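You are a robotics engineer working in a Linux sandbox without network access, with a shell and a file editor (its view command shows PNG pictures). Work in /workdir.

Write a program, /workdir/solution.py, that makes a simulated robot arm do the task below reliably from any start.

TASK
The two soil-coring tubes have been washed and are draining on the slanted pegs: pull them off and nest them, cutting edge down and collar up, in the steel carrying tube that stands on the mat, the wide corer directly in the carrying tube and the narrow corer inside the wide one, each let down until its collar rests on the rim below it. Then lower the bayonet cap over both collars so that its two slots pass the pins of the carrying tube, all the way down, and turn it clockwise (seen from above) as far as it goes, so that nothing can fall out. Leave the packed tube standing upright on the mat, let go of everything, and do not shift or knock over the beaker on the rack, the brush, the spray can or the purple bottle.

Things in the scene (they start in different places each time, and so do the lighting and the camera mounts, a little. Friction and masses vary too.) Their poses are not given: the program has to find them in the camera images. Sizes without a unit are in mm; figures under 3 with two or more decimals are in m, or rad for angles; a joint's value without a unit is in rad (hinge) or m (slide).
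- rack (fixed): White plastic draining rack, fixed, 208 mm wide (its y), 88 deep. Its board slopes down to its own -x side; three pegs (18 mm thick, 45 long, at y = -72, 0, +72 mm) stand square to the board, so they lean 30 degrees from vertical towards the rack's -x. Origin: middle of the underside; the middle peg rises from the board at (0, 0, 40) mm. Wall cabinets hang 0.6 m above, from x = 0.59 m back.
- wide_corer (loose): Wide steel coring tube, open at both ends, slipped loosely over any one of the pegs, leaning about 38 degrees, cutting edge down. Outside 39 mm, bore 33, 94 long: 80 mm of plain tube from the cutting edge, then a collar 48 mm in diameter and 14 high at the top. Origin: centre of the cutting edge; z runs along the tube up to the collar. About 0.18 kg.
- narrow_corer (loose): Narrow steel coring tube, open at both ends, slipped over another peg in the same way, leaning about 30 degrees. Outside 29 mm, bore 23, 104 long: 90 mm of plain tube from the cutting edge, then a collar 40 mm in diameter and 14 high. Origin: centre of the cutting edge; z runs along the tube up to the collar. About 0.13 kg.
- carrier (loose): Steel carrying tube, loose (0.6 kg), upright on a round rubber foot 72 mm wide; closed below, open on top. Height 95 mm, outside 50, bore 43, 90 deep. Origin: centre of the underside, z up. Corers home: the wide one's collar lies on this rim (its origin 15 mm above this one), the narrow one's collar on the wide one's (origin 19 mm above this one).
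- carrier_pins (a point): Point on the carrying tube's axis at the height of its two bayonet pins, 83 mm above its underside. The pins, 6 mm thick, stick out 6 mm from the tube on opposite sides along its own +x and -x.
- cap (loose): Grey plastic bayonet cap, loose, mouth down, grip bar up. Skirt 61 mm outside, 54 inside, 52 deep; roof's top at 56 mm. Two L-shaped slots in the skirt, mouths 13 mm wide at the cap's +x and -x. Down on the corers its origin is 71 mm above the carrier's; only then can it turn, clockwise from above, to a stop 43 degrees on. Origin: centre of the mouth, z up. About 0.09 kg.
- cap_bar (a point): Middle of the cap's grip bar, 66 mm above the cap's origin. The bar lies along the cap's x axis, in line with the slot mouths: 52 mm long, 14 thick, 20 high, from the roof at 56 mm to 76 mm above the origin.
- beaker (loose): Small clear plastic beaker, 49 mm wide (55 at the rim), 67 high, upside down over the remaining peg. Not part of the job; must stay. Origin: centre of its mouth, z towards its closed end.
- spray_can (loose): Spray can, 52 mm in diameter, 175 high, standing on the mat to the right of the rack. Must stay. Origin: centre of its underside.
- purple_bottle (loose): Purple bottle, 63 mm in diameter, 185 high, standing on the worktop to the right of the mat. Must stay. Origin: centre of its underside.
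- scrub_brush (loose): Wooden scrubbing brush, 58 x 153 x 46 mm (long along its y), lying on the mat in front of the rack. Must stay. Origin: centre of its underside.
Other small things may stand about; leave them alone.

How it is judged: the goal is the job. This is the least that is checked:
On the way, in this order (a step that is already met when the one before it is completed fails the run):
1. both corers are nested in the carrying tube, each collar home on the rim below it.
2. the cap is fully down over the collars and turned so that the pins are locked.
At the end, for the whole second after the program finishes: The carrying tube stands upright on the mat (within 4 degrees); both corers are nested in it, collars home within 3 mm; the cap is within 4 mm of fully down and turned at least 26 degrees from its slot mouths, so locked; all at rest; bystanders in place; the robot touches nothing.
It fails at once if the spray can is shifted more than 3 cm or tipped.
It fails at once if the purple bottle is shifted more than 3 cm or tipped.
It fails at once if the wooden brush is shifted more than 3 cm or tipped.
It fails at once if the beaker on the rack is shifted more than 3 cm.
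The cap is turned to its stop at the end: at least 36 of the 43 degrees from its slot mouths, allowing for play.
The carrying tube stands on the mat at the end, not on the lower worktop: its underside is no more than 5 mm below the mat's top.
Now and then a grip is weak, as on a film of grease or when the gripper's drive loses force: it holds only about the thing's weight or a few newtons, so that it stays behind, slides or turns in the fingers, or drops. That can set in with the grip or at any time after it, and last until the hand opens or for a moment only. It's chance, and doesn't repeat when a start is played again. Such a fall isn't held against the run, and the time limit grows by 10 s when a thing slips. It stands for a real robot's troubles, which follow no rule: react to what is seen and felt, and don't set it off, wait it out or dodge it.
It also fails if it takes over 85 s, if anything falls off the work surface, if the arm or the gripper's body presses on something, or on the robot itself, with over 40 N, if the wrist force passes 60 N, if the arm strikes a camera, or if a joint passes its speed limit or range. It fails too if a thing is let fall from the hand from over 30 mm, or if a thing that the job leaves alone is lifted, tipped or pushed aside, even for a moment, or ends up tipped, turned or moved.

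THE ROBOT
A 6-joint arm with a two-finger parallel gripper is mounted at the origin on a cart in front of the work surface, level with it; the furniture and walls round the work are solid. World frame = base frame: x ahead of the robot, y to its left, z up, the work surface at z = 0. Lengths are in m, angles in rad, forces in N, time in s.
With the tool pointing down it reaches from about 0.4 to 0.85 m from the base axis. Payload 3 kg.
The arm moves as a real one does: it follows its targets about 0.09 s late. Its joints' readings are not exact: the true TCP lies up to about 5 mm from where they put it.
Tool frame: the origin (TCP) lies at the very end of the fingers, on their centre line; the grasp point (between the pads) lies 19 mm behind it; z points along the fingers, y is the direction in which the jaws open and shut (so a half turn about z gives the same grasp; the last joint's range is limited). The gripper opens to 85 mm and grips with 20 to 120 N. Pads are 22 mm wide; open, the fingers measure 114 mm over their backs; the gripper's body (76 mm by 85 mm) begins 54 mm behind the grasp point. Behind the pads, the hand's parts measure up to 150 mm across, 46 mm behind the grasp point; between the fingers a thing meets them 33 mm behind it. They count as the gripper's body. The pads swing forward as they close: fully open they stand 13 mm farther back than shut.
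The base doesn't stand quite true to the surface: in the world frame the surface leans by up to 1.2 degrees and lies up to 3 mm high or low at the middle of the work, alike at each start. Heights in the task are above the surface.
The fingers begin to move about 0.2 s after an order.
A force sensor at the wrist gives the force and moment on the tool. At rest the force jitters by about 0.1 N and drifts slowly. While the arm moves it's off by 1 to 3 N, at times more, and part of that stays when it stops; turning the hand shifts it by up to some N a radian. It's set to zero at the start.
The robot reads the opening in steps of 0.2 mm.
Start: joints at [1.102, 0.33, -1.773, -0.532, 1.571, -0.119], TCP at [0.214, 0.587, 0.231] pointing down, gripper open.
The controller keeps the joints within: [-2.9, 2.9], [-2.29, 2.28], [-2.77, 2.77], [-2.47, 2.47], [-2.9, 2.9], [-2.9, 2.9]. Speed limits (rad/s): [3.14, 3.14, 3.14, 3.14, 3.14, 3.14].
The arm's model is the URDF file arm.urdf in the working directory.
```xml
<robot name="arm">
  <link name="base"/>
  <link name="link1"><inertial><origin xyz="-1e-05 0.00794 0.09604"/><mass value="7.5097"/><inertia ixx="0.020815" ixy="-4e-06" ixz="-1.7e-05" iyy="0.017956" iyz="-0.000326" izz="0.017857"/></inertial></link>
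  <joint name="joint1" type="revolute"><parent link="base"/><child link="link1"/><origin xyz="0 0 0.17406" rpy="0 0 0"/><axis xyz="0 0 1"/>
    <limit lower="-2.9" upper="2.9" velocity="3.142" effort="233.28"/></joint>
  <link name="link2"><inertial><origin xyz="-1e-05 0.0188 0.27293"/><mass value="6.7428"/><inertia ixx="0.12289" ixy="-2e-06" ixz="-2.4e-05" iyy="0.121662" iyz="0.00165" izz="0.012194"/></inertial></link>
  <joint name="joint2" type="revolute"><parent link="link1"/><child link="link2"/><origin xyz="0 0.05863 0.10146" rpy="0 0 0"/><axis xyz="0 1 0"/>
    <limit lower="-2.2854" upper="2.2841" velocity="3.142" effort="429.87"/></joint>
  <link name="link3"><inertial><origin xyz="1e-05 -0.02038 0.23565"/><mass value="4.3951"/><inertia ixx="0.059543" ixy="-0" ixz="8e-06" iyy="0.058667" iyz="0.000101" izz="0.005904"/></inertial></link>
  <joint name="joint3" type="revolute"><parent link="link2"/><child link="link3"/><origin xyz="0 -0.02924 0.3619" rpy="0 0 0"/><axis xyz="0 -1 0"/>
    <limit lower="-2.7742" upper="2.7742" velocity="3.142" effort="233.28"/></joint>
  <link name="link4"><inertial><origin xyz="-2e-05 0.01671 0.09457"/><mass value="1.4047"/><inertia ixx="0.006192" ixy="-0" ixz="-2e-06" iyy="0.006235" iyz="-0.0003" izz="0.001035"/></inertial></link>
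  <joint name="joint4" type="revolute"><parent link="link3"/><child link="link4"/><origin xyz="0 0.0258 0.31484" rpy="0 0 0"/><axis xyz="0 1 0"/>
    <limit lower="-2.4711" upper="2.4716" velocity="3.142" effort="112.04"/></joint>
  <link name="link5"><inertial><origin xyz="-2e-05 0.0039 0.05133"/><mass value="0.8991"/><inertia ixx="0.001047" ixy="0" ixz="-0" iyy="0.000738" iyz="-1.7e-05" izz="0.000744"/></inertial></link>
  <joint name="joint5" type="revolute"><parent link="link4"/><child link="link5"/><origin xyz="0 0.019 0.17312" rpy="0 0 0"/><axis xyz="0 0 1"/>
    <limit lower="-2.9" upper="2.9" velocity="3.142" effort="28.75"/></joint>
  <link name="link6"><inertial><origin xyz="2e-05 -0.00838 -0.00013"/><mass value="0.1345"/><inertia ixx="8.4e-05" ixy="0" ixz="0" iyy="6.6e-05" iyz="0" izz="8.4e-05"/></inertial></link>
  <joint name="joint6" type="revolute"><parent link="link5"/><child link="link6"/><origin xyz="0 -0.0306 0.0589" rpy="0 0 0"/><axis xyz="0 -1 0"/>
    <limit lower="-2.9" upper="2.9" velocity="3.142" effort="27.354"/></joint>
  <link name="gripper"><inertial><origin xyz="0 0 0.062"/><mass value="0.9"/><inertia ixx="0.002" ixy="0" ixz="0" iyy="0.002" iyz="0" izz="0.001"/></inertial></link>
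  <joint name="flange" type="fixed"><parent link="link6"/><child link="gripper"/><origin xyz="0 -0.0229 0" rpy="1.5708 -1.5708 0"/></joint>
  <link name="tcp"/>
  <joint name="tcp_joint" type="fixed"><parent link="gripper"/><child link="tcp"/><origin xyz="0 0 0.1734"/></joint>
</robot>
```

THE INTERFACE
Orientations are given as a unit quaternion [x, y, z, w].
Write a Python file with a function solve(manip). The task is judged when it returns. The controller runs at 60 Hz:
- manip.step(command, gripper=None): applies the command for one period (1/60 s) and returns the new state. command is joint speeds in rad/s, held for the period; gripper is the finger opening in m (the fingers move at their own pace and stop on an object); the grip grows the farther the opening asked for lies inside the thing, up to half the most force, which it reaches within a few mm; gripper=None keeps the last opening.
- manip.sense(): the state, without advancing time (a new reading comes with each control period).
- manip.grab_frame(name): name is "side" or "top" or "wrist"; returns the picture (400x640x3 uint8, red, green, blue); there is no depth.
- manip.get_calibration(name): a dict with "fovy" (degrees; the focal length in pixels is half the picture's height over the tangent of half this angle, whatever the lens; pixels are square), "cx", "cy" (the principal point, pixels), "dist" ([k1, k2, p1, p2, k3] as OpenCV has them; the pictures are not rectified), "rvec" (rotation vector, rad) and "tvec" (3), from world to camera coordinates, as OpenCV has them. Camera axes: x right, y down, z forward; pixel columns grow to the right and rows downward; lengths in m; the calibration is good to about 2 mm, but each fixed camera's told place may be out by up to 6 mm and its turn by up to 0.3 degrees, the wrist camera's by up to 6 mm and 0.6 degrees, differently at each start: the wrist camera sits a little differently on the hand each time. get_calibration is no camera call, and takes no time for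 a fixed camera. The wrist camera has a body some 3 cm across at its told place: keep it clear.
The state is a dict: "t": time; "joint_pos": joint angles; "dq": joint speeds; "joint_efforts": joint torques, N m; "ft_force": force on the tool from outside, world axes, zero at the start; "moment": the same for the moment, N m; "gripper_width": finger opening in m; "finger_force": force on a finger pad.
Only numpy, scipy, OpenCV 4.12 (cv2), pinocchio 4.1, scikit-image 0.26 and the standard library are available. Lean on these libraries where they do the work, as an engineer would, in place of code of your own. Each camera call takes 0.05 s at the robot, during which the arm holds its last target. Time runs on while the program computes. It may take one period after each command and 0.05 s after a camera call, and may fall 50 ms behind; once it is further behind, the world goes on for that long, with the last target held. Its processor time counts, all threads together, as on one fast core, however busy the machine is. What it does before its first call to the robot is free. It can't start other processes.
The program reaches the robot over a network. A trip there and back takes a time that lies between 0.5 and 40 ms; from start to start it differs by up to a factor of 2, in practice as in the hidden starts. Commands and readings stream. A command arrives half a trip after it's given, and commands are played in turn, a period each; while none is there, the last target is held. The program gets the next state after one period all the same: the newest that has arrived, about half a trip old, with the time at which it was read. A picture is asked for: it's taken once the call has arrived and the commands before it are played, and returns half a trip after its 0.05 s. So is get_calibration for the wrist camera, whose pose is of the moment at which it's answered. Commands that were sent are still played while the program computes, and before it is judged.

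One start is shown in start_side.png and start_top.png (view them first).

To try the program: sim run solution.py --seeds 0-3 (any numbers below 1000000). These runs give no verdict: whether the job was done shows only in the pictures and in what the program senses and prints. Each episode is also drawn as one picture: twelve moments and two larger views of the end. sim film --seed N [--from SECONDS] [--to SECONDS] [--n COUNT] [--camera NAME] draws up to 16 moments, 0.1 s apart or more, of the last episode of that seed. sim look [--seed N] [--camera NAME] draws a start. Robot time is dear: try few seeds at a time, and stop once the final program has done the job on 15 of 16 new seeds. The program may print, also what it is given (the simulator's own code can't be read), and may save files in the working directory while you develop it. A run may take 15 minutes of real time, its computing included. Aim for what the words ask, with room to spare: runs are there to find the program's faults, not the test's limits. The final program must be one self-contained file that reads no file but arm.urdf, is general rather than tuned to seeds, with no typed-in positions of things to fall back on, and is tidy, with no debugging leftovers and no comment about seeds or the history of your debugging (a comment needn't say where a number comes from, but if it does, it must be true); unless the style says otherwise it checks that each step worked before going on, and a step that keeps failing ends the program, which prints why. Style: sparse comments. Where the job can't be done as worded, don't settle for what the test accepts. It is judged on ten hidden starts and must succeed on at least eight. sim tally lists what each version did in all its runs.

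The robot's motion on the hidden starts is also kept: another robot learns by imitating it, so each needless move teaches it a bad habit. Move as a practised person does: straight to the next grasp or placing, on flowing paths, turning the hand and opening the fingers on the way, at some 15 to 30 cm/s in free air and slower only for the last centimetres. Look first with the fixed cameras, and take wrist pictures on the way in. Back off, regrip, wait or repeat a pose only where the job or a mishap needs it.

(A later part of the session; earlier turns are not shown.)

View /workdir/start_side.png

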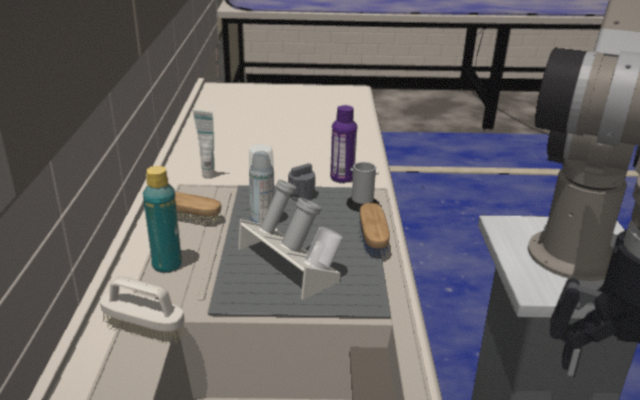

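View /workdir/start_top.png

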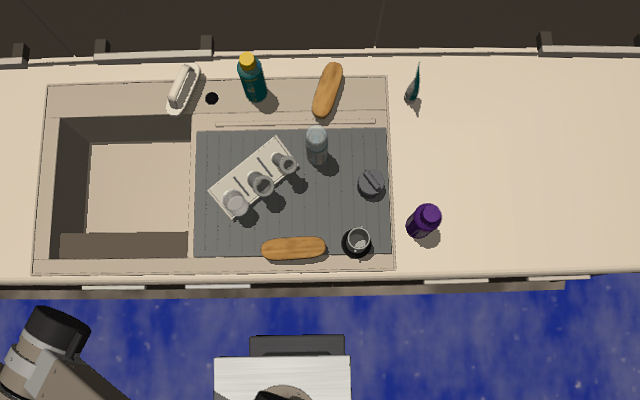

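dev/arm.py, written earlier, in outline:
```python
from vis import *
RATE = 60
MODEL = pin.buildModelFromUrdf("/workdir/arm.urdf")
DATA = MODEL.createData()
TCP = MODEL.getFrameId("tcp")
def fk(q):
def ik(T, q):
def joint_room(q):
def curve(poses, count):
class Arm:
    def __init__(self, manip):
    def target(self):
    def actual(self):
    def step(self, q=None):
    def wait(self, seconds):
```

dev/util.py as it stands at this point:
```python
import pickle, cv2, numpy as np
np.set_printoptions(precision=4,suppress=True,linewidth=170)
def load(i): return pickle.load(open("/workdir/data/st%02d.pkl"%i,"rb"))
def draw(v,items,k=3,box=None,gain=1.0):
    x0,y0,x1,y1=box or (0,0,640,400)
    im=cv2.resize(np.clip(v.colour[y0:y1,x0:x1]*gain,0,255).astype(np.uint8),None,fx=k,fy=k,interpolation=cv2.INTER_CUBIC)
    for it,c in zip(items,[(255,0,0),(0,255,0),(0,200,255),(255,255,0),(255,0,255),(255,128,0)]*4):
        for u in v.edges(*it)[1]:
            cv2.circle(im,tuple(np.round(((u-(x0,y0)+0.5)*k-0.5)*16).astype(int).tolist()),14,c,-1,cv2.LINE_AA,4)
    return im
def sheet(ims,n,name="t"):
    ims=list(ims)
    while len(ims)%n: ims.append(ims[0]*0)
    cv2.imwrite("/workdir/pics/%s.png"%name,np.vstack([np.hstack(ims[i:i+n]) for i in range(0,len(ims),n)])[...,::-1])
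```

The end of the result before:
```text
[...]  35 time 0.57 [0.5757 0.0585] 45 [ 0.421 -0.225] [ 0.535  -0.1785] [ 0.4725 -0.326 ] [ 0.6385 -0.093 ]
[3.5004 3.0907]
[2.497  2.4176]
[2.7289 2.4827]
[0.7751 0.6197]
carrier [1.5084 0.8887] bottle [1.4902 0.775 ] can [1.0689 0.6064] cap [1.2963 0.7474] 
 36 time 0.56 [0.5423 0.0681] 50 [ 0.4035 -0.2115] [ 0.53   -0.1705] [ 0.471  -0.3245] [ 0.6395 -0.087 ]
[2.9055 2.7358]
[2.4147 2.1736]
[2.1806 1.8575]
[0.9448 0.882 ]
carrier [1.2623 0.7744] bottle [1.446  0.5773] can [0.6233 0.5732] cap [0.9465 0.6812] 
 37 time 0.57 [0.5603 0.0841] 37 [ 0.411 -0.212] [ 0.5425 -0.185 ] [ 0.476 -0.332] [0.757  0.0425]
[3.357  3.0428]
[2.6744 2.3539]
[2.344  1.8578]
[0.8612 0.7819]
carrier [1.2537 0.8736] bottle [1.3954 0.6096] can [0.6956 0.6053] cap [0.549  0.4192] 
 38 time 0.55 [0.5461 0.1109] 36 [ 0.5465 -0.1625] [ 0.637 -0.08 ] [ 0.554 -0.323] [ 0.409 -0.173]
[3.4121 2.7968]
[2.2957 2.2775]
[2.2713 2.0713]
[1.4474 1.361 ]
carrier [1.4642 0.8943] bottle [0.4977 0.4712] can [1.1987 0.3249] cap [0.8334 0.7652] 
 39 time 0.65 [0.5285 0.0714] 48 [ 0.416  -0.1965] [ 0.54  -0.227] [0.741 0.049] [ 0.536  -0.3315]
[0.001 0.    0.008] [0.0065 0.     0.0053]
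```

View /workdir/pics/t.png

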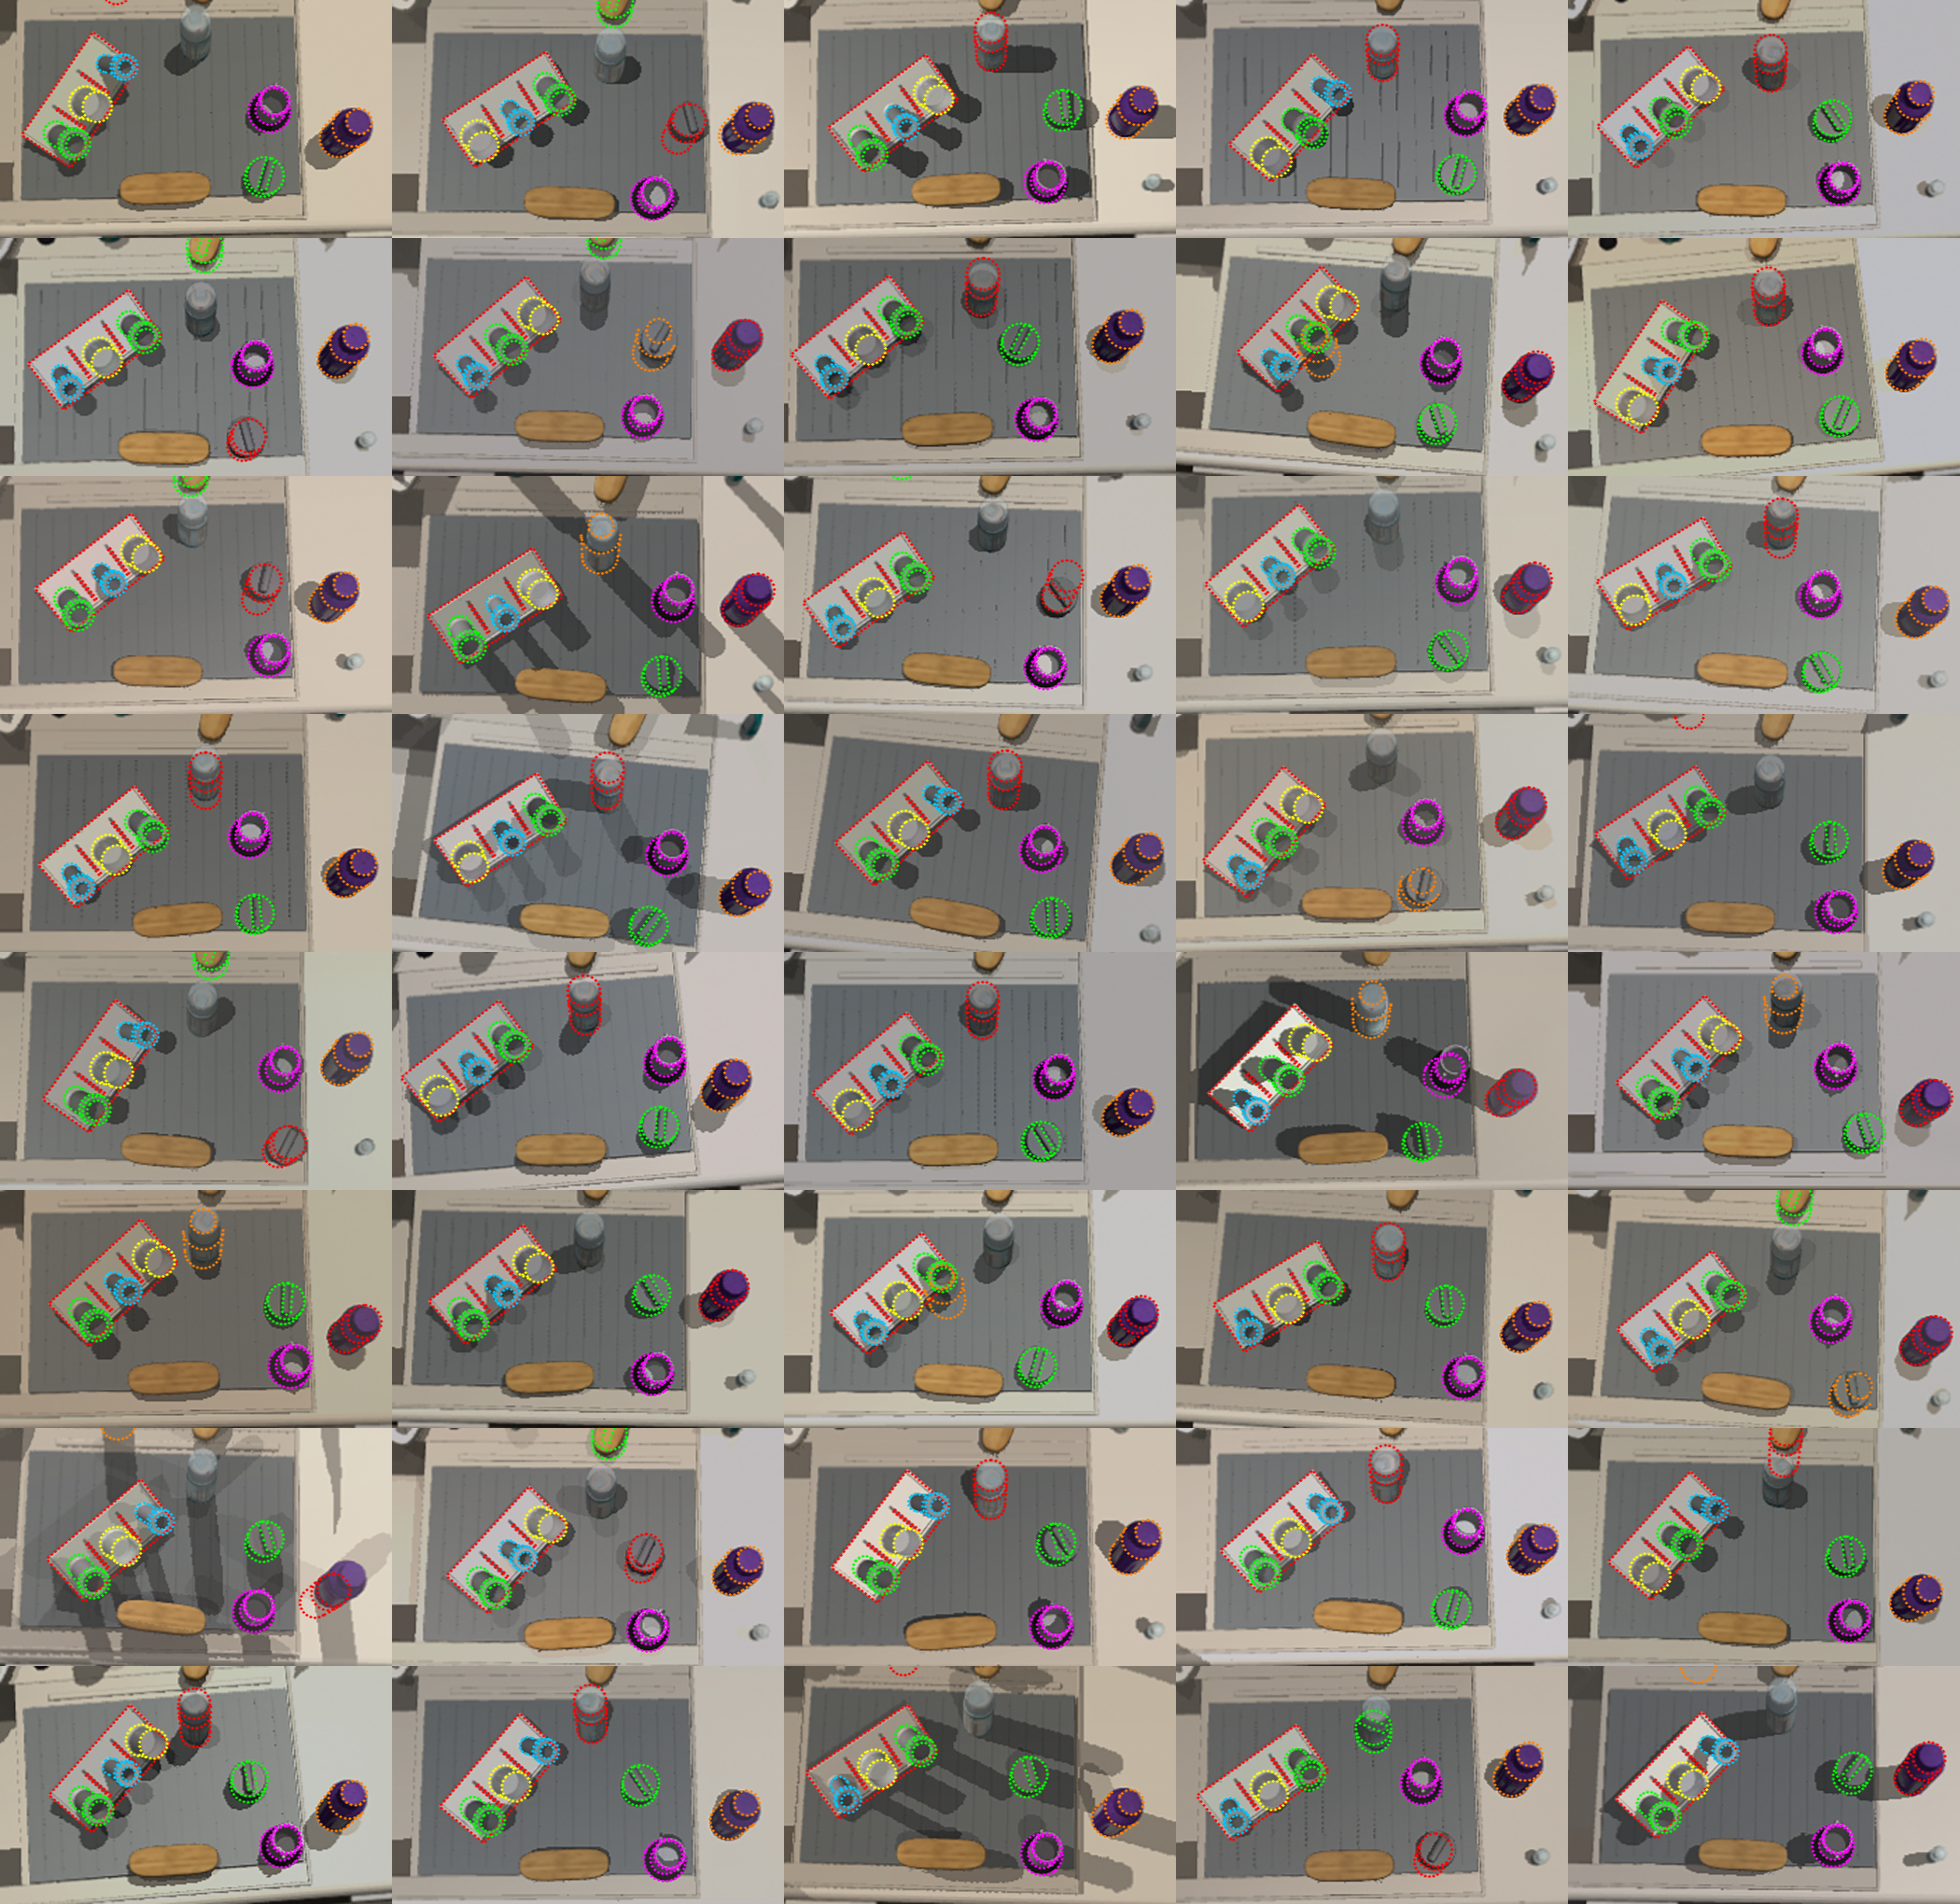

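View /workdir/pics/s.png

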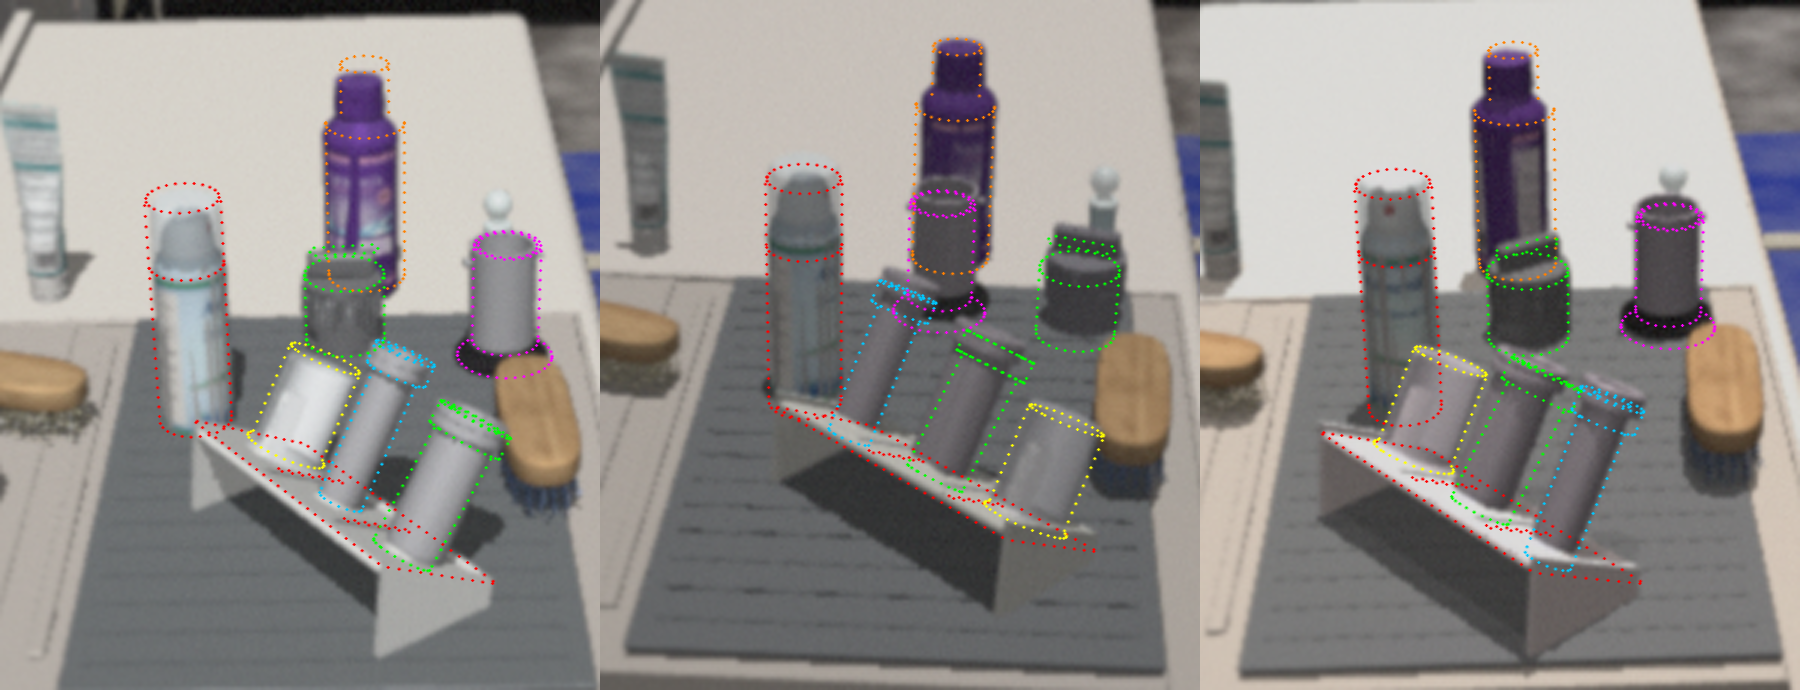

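```bash
cd /workdir/dev; cat > a.py <<'E'
from arm import *
from util import *
from scipy.optimize import least_squares
from scipy.signal import lfilter
for f in (1,2,3):
  D=pickle.load(open("../data/ex%03d.pkl"%f,"rb"))
  t=np.array([l[2]["t"] for l in D["log"]]); y=np.array([l[2]["joint_pos"] for l in D["log"]]); u=y[0]+np.cumsum([l[0] for l in D["log"]],0)/60
  tt=np.arange(t[0],t[-1],1/240); idx=np.clip(np.searchsorted(t,tt+1e-4)-1,0,None)
  lp=lambda x,T: lfilter([1-np.exp(-1/240/T)],[1,-np.exp(-1/240/T)],x-x[0])+x[0]
  for j in range(6):
    uu=u[idx,j]
    def fun(p): return (np.interp(t-p[0],tt,lp((1-p[2])*uu+p[2]*lp(uu,p[3]),p[1]))-y[:,j])*1e3
    r=least_squares(fun,[0.03,0.04,0.1,0.2],bounds=([0,.002,-1,.08],[.2,.2,1,1])); print(f,j,r.x,np.std(r.fun).round(2))
D=pickle.load(open("../data/ex001.pkl","rb")); S=D["notes"][0]; q0=load(0)["s"]["joint_pos"]
M=inv(fk(q0))@inv(pose(D["cal"]["wrist"]["tvec"],D["cal"]["wrist"]["rvec"]))@pose((0,0,0))
M=inv(pose(np.array([-2.7,1.8,-1.3])*MM))@M
ims=[]
for k,w in ((3,"before"),(3,"after"),(4,"after"),(5,"after"),(6,"after")):
    p=D["pics"][k]; v=View(p["pic"],D["cal"]["wrist"],fk(p[w]["joint_pos"])@M); it=[]
    for n,sh in (("rack",RACK),("wide",WIDE),("narrow",NARROW)):
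        T=best([settle(v,sh,shifted(S[n],d*Z),16*MM,1*MM,axes=v.camera[:3,:2].T) for d in (0,.005,.01,.015)])[0]
        T,sc=refine([v],sh,T,np.r_[[10*MM]*3,[3*DEG]*2,2*DEG*(n=="rack")]); it.append((sh,T))
        print(k,w,n,apply(T,0.09*Z),T[:3,2],round(sc,2), "" if n=="rack" else (apply(inv(it[0][1]),T[:3,3])*1e3,angle(T[:3,2],it[0][1][:3,2])/DEG))
    ims.append(draw(v,it,5,(40,80,400,320),1.3))
sheet([ims[2]],1)
E
python a.py
```

View /workdir/pics/t.png

```text
1 0 [0.0749 0.0132 0.3768 0.0811] 4.03
1 1 [0.0864 0.0035 0.3489 0.0802] 3.43
1 2 [0.0689 0.0317 0.2106 0.1114] 3.41
1 3 [0.0619 0.0487 0.0296 0.1568] 3.12
1 4 [0.1    0.0055 0.1199 0.1974] 2.33
1 5 [0.0833 0.0132 0.1279 0.137 ] 2.39
2 0 [ 0.0503  0.0652 -0.0049  1.    ] 2.93
2 1 [ 0.0258  0.1046 -0.0351  1.    ] 2.78
2 2 [0.0749 0.0117 0.3821 0.08  ] 3.63
2 3 [0.0791 0.0099 0.316  0.0811] 3.46
2 4 [0.0864 0.0031 0.2083 0.1106] 2.2
2 5 [0.0663 0.0332 0.0858 0.1204] 2.75
3 0 [ 0.0556  0.0705 -0.0075  1.    ] 2.98
3 1 [ 0.0375  0.0994 -0.0265  1.    ] 2.96
3 2 [0.0874 0.0028 0.4101 0.082 ] 4.12
3 3 [0.0916 0.0028 0.3325 0.084 ] 3.94
3 4 [0.0916 0.0091 0.2097 0.1099] 2.31
3 5 [0.0723 0.0329 0.1225 0.102 ] 2.66
3 before rack [0.5485 0.0659 0.0989] [0.0207 0.0344 0.9992] 0.57 
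3 before wide [ 0.5494 -0.0221  0.1145] [-0.4928 -0.3394  0.8012] 0.48 (array([  7.6308, -71.9386,  32.4276]), np.float64(38.858414497017044))
3 before narrow [0.5137 0.042  0.1234] [-0.3762 -0.2907  0.8798] 0.72 (array([ 2.4338,  3.3347, 35.3794]), np.float64(30.542915907709283))
3 after rack [0.5514 0.0645 0.0917] [0.0131 0.0292 0.9995] 0.57 
3 after wide [ 0.5524 -0.0234  0.1074] [-0.4941 -0.3397  0.8003] 0.48 (array([  7.4928, -71.9647,  32.5711]), np.float64(38.419749063588974))
3 after narrow [0.5182 0.0395 0.1197] [-0.3999 -0.2915  0.869 ] 0.72 (array([ 4.3743,  0.316 , 39.8685]), np.float64(31.267354636528463))
4 after rack [0.5496 0.0637 0.0965] [-0.0045 -0.0009  1.    ] 0.52 
4 after wide [ 0.5501 -0.0229  0.1116] [-0.4697 -0.3226  0.8218] 0.53 (array([  2.9371, -71.5906,  30.9228]), np.float64(34.496210867407))
4 after narrow [0.5154 0.0408 0.1222] [-0.374  -0.2911  0.8806] 0.69 (array([ 1.1907,  3.0911, 36.4614]), np.float64(28.05277442456642))
5 after rack [0.5499 0.0658 0.093 ] [ 0.0036 -0.0219  0.9998] 0.55 
5 after wide [ 0.5536 -0.0215  0.1218] [-0.4181 -0.2958  0.8589] 0.7 (array([ -0.5316, -74.3353,  42.9793]), np.float64(30.271352015151695))
5 after narrow [0.5144 0.0436 0.1236] [-0.3871 -0.2886  0.8757] 0.37 (array([ 1.1695,  2.5174, 41.7518]), np.float64(28.308245206601672))
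6 after rack [0.5501 0.0629 0.0995] [ 0.0219 -0.0099  0.9997] 0.59 
6 after wide [ 0.5501 -0.0281  0.1096] [-0.4753 -0.3513  0.8066] 0.5 (array([  2.5239, -74.4572,  29.0813]), np.float64(36.92163711259111))
6 after narrow [0.5162 0.0397 0.1238] [-0.3944 -0.2868  0.8731] 0.69 (array([ 3.4393,  0.1249, 35.7014]), np.float64(29.887722713296743))
```

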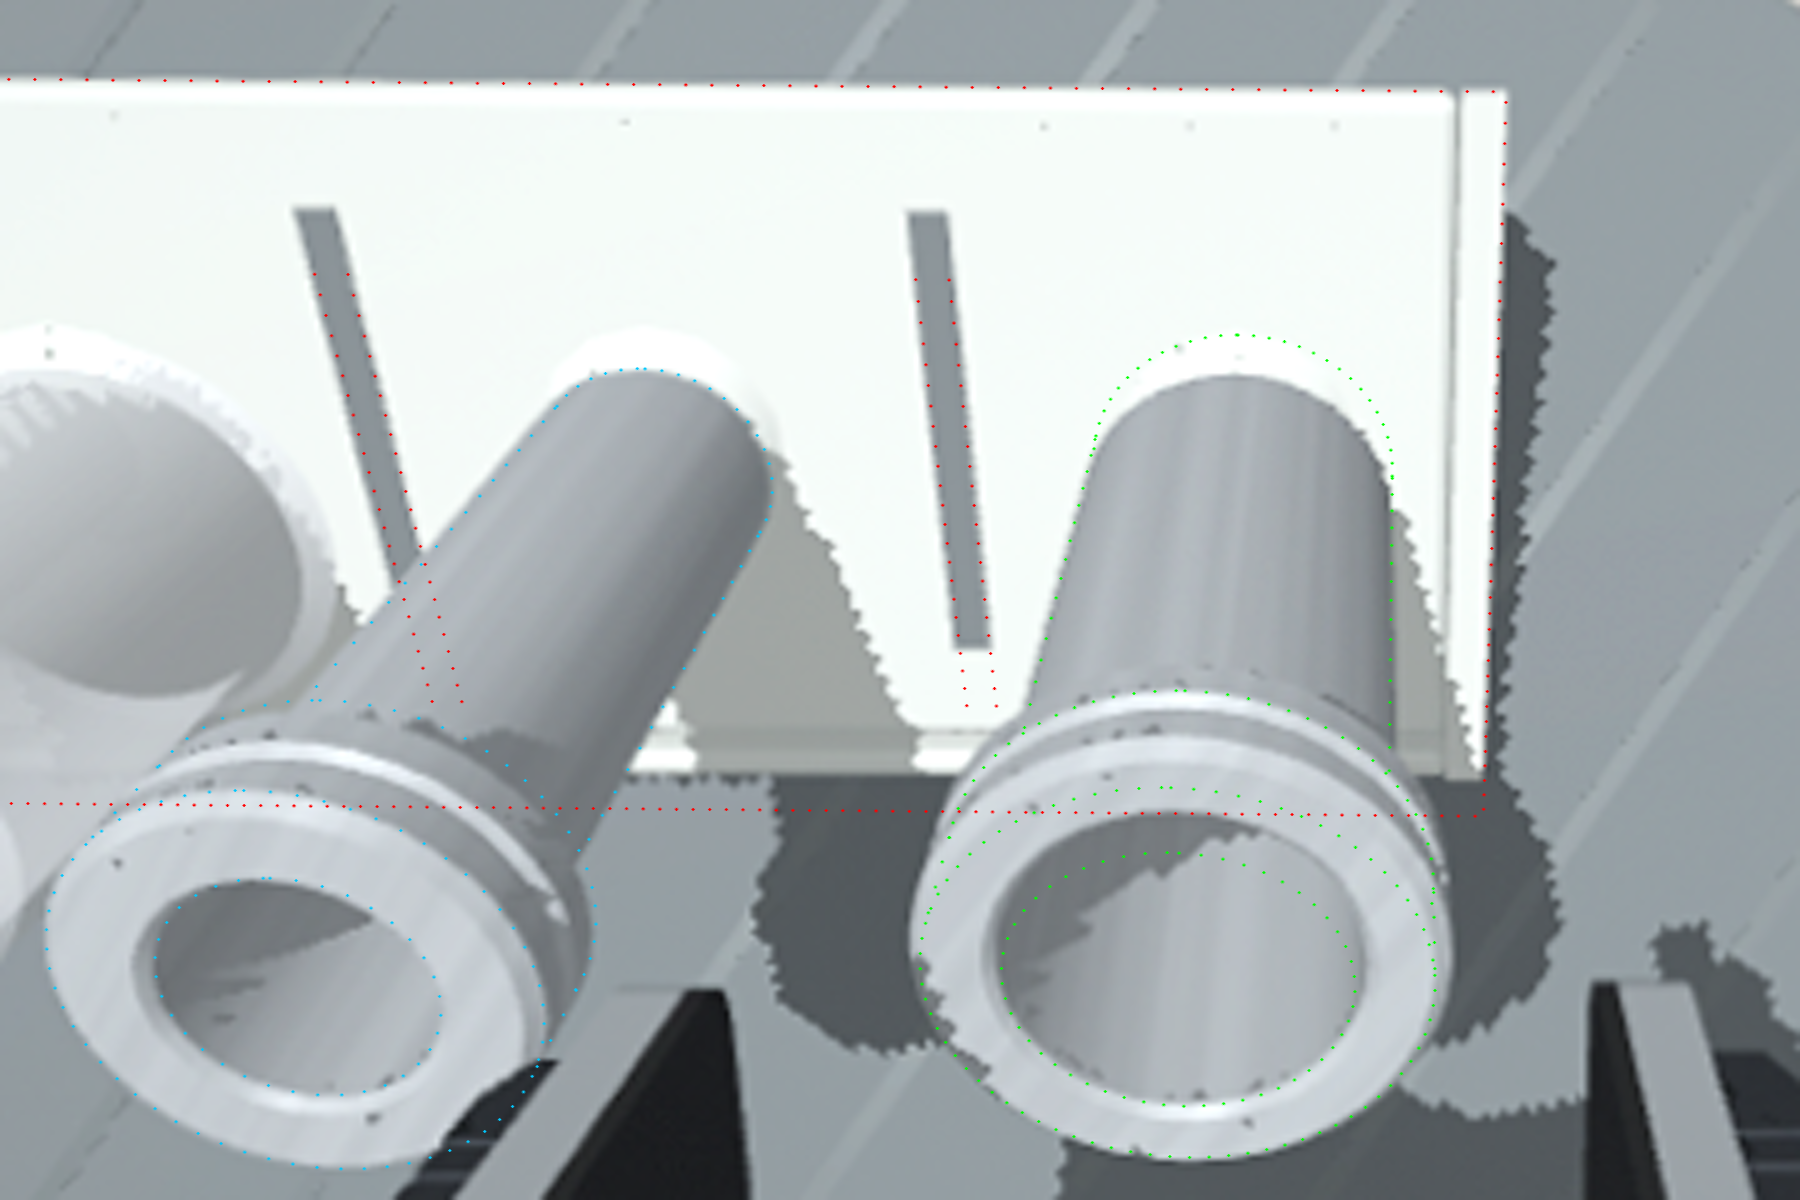

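```bash
cd /workdir/dev; cat > a.py <<'E'
from arm import *
from util import *
D=pickle.load(open("../data/ex001.pkl","rb")); S=D["notes"][0]; q0=load(0)["s"]["joint_pos"]
M=inv(fk(q0))@inv(pose(D["cal"]["wrist"]["tvec"],D["cal"]["wrist"]["rvec"]))
M=inv(pose(np.array([-2.7,1.8,-1.3])*MM))@M
def cs(tube,bore,collar,L,bev=4):
    return Shape(((tube,bev,L-14),(collar,L-13,L-1.5)),((tube,bev),(collar-0.4,L-0.8),(bore+0.5,L-0.3)))
W,N=cs(19.5,16.5,24,94),cs(14.5,11.5,20,104)
R=Shape(lines=outline(on_board(44, 104), on_board(44, -104), on_board(-38, -104), on_board(-38, 104))[:2]+((on_board(44,104),on_board(-38,104)),)+ tuple((on_board(-20, y), on_board(32, y)) for y in (-38.5, -33.5, 33.5, 38.5)))
ims=[];obs={"wide":[],"narrow":[]}
for k,w in ((3,"before"),(3,"after"),(4,"after"),(5,"after"),(6,"after")):
    p=D["pics"][k]; v=View(p["pic"],D["cal"]["wrist"],fk(p[w]["joint_pos"])@M); it=[]
    for n,sh in (("rack",R),("wide",W),("narrow",N)):
        o=[settle(v,sh,shifted(S[n],d*Z)@pose(rotvec=a*DEG*Y),16*MM,0.7*MM,axes=v.camera[:3,:2].T) for d in (0,.005,.01,.015) for a in ((0,4,8) if n!="rack" else (0,))]
        o.sort(key=lambda x:-x[1])
        T,sc=best([refine([v],sh,T,np.r_[[10*MM]*3,[(3 if n!="rack" else .5)*DEG]*2,2*DEG*(n=="rack")],reaches=(4,3,2,2,2)) for T,_ in o[:5]]); it.append((sh,T))
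        print(k,w,n,apply(T,0.09*Z),T[:3,2],round(sc,2), "" if n=="rack" else (apply(inv(it[0][1]),T[:3,3])*1e3,angle(T[:3,2],it[0][1][:3,2])/DEG))
        if n!="rack": obs[n].append((v,T,sh))
    ims.append(draw(v,it,3,(60,80,480,320),1.3))
sheet(ims[2:],1)
E
python a.py
```

View /workdir/pics/t.png

```text
3 before rack [0.5481 0.0643 0.0992] [ 0.0049 -0.0014  1.    ] 0.82 
3 before wide [ 0.5532 -0.0209  0.1285] [-0.3649 -0.2726  0.8903] 0.77 (array([ -2.4356, -71.6999,  39.4521]), np.float64(27.267051582223917))
3 before narrow [0.515  0.0405 0.1284] [-0.3834 -0.2895  0.877 ] 0.79 (array([ 2.5856,  0.9123, 40.2485]), np.float64(28.886633554625288))
3 after rack [0.5512 0.063  0.0922] [ 0.0051 -0.0019  1.    ] 0.82 
3 after wide [ 0.5548 -0.0227  0.1166] [-0.3881 -0.2855  0.8763] 0.8 (array([ -1.5305, -71.5368,  35.916 ]), np.float64(28.97080035943384))
3 after narrow [0.518  0.0392 0.1213] [-0.3839 -0.2898  0.8767] 0.79 (array([ 2.5971,  0.907 , 40.2339]), np.float64(28.918084464909015))
4 after rack [0.5498 0.0637 0.0967] [ 0.0019 -0.001   1.    ] 0.89 
4 after wide [ 0.5535 -0.0222  0.1221] [-0.3865 -0.2853  0.8771] 0.74 (array([ -1.7636, -71.556 ,  36.6427]), np.float64(28.766783852657976))
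4 after narrow [0.5169 0.0395 0.1265] [-0.3815 -0.2922  0.8769] 0.75 (array([ 2.4335,  0.8617, 40.9181]), np.float64(28.77962544680631))
5 after rack [0.5497 0.0652 0.0956] [ 0.0062 -0.0034  1.    ] 0.82 
5 after wide [ 0.5534 -0.0219  0.123 ] [-0.3885 -0.2972  0.8722] 0.76 (array([ -1.6232, -71.9497,  39.3153]), np.float64(29.448027369830157))
5 after narrow [0.5151 0.0425 0.1243] [-0.4037 -0.285   0.8694] 0.45 (array([ 3.2   ,  1.1467, 40.4129]), np.float64(29.79375530777029))
6 after rack [0.5493 0.0641 0.0968] [-0.0031  0.0049  1.    ] 0.79 
6 after wide [ 0.5528 -0.0221  0.1216] [-0.3929 -0.2759  0.8772] 0.73 (array([ -2.2555, -72.2137,  35.4448]), np.float64(28.709951090788213))
6 after narrow [0.5163 0.0396 0.1259] [-0.3841 -0.2812  0.8794] 0.77 (array([ 1.718 ,  0.1418, 39.9753]), np.float64(28.45097305556449))
```

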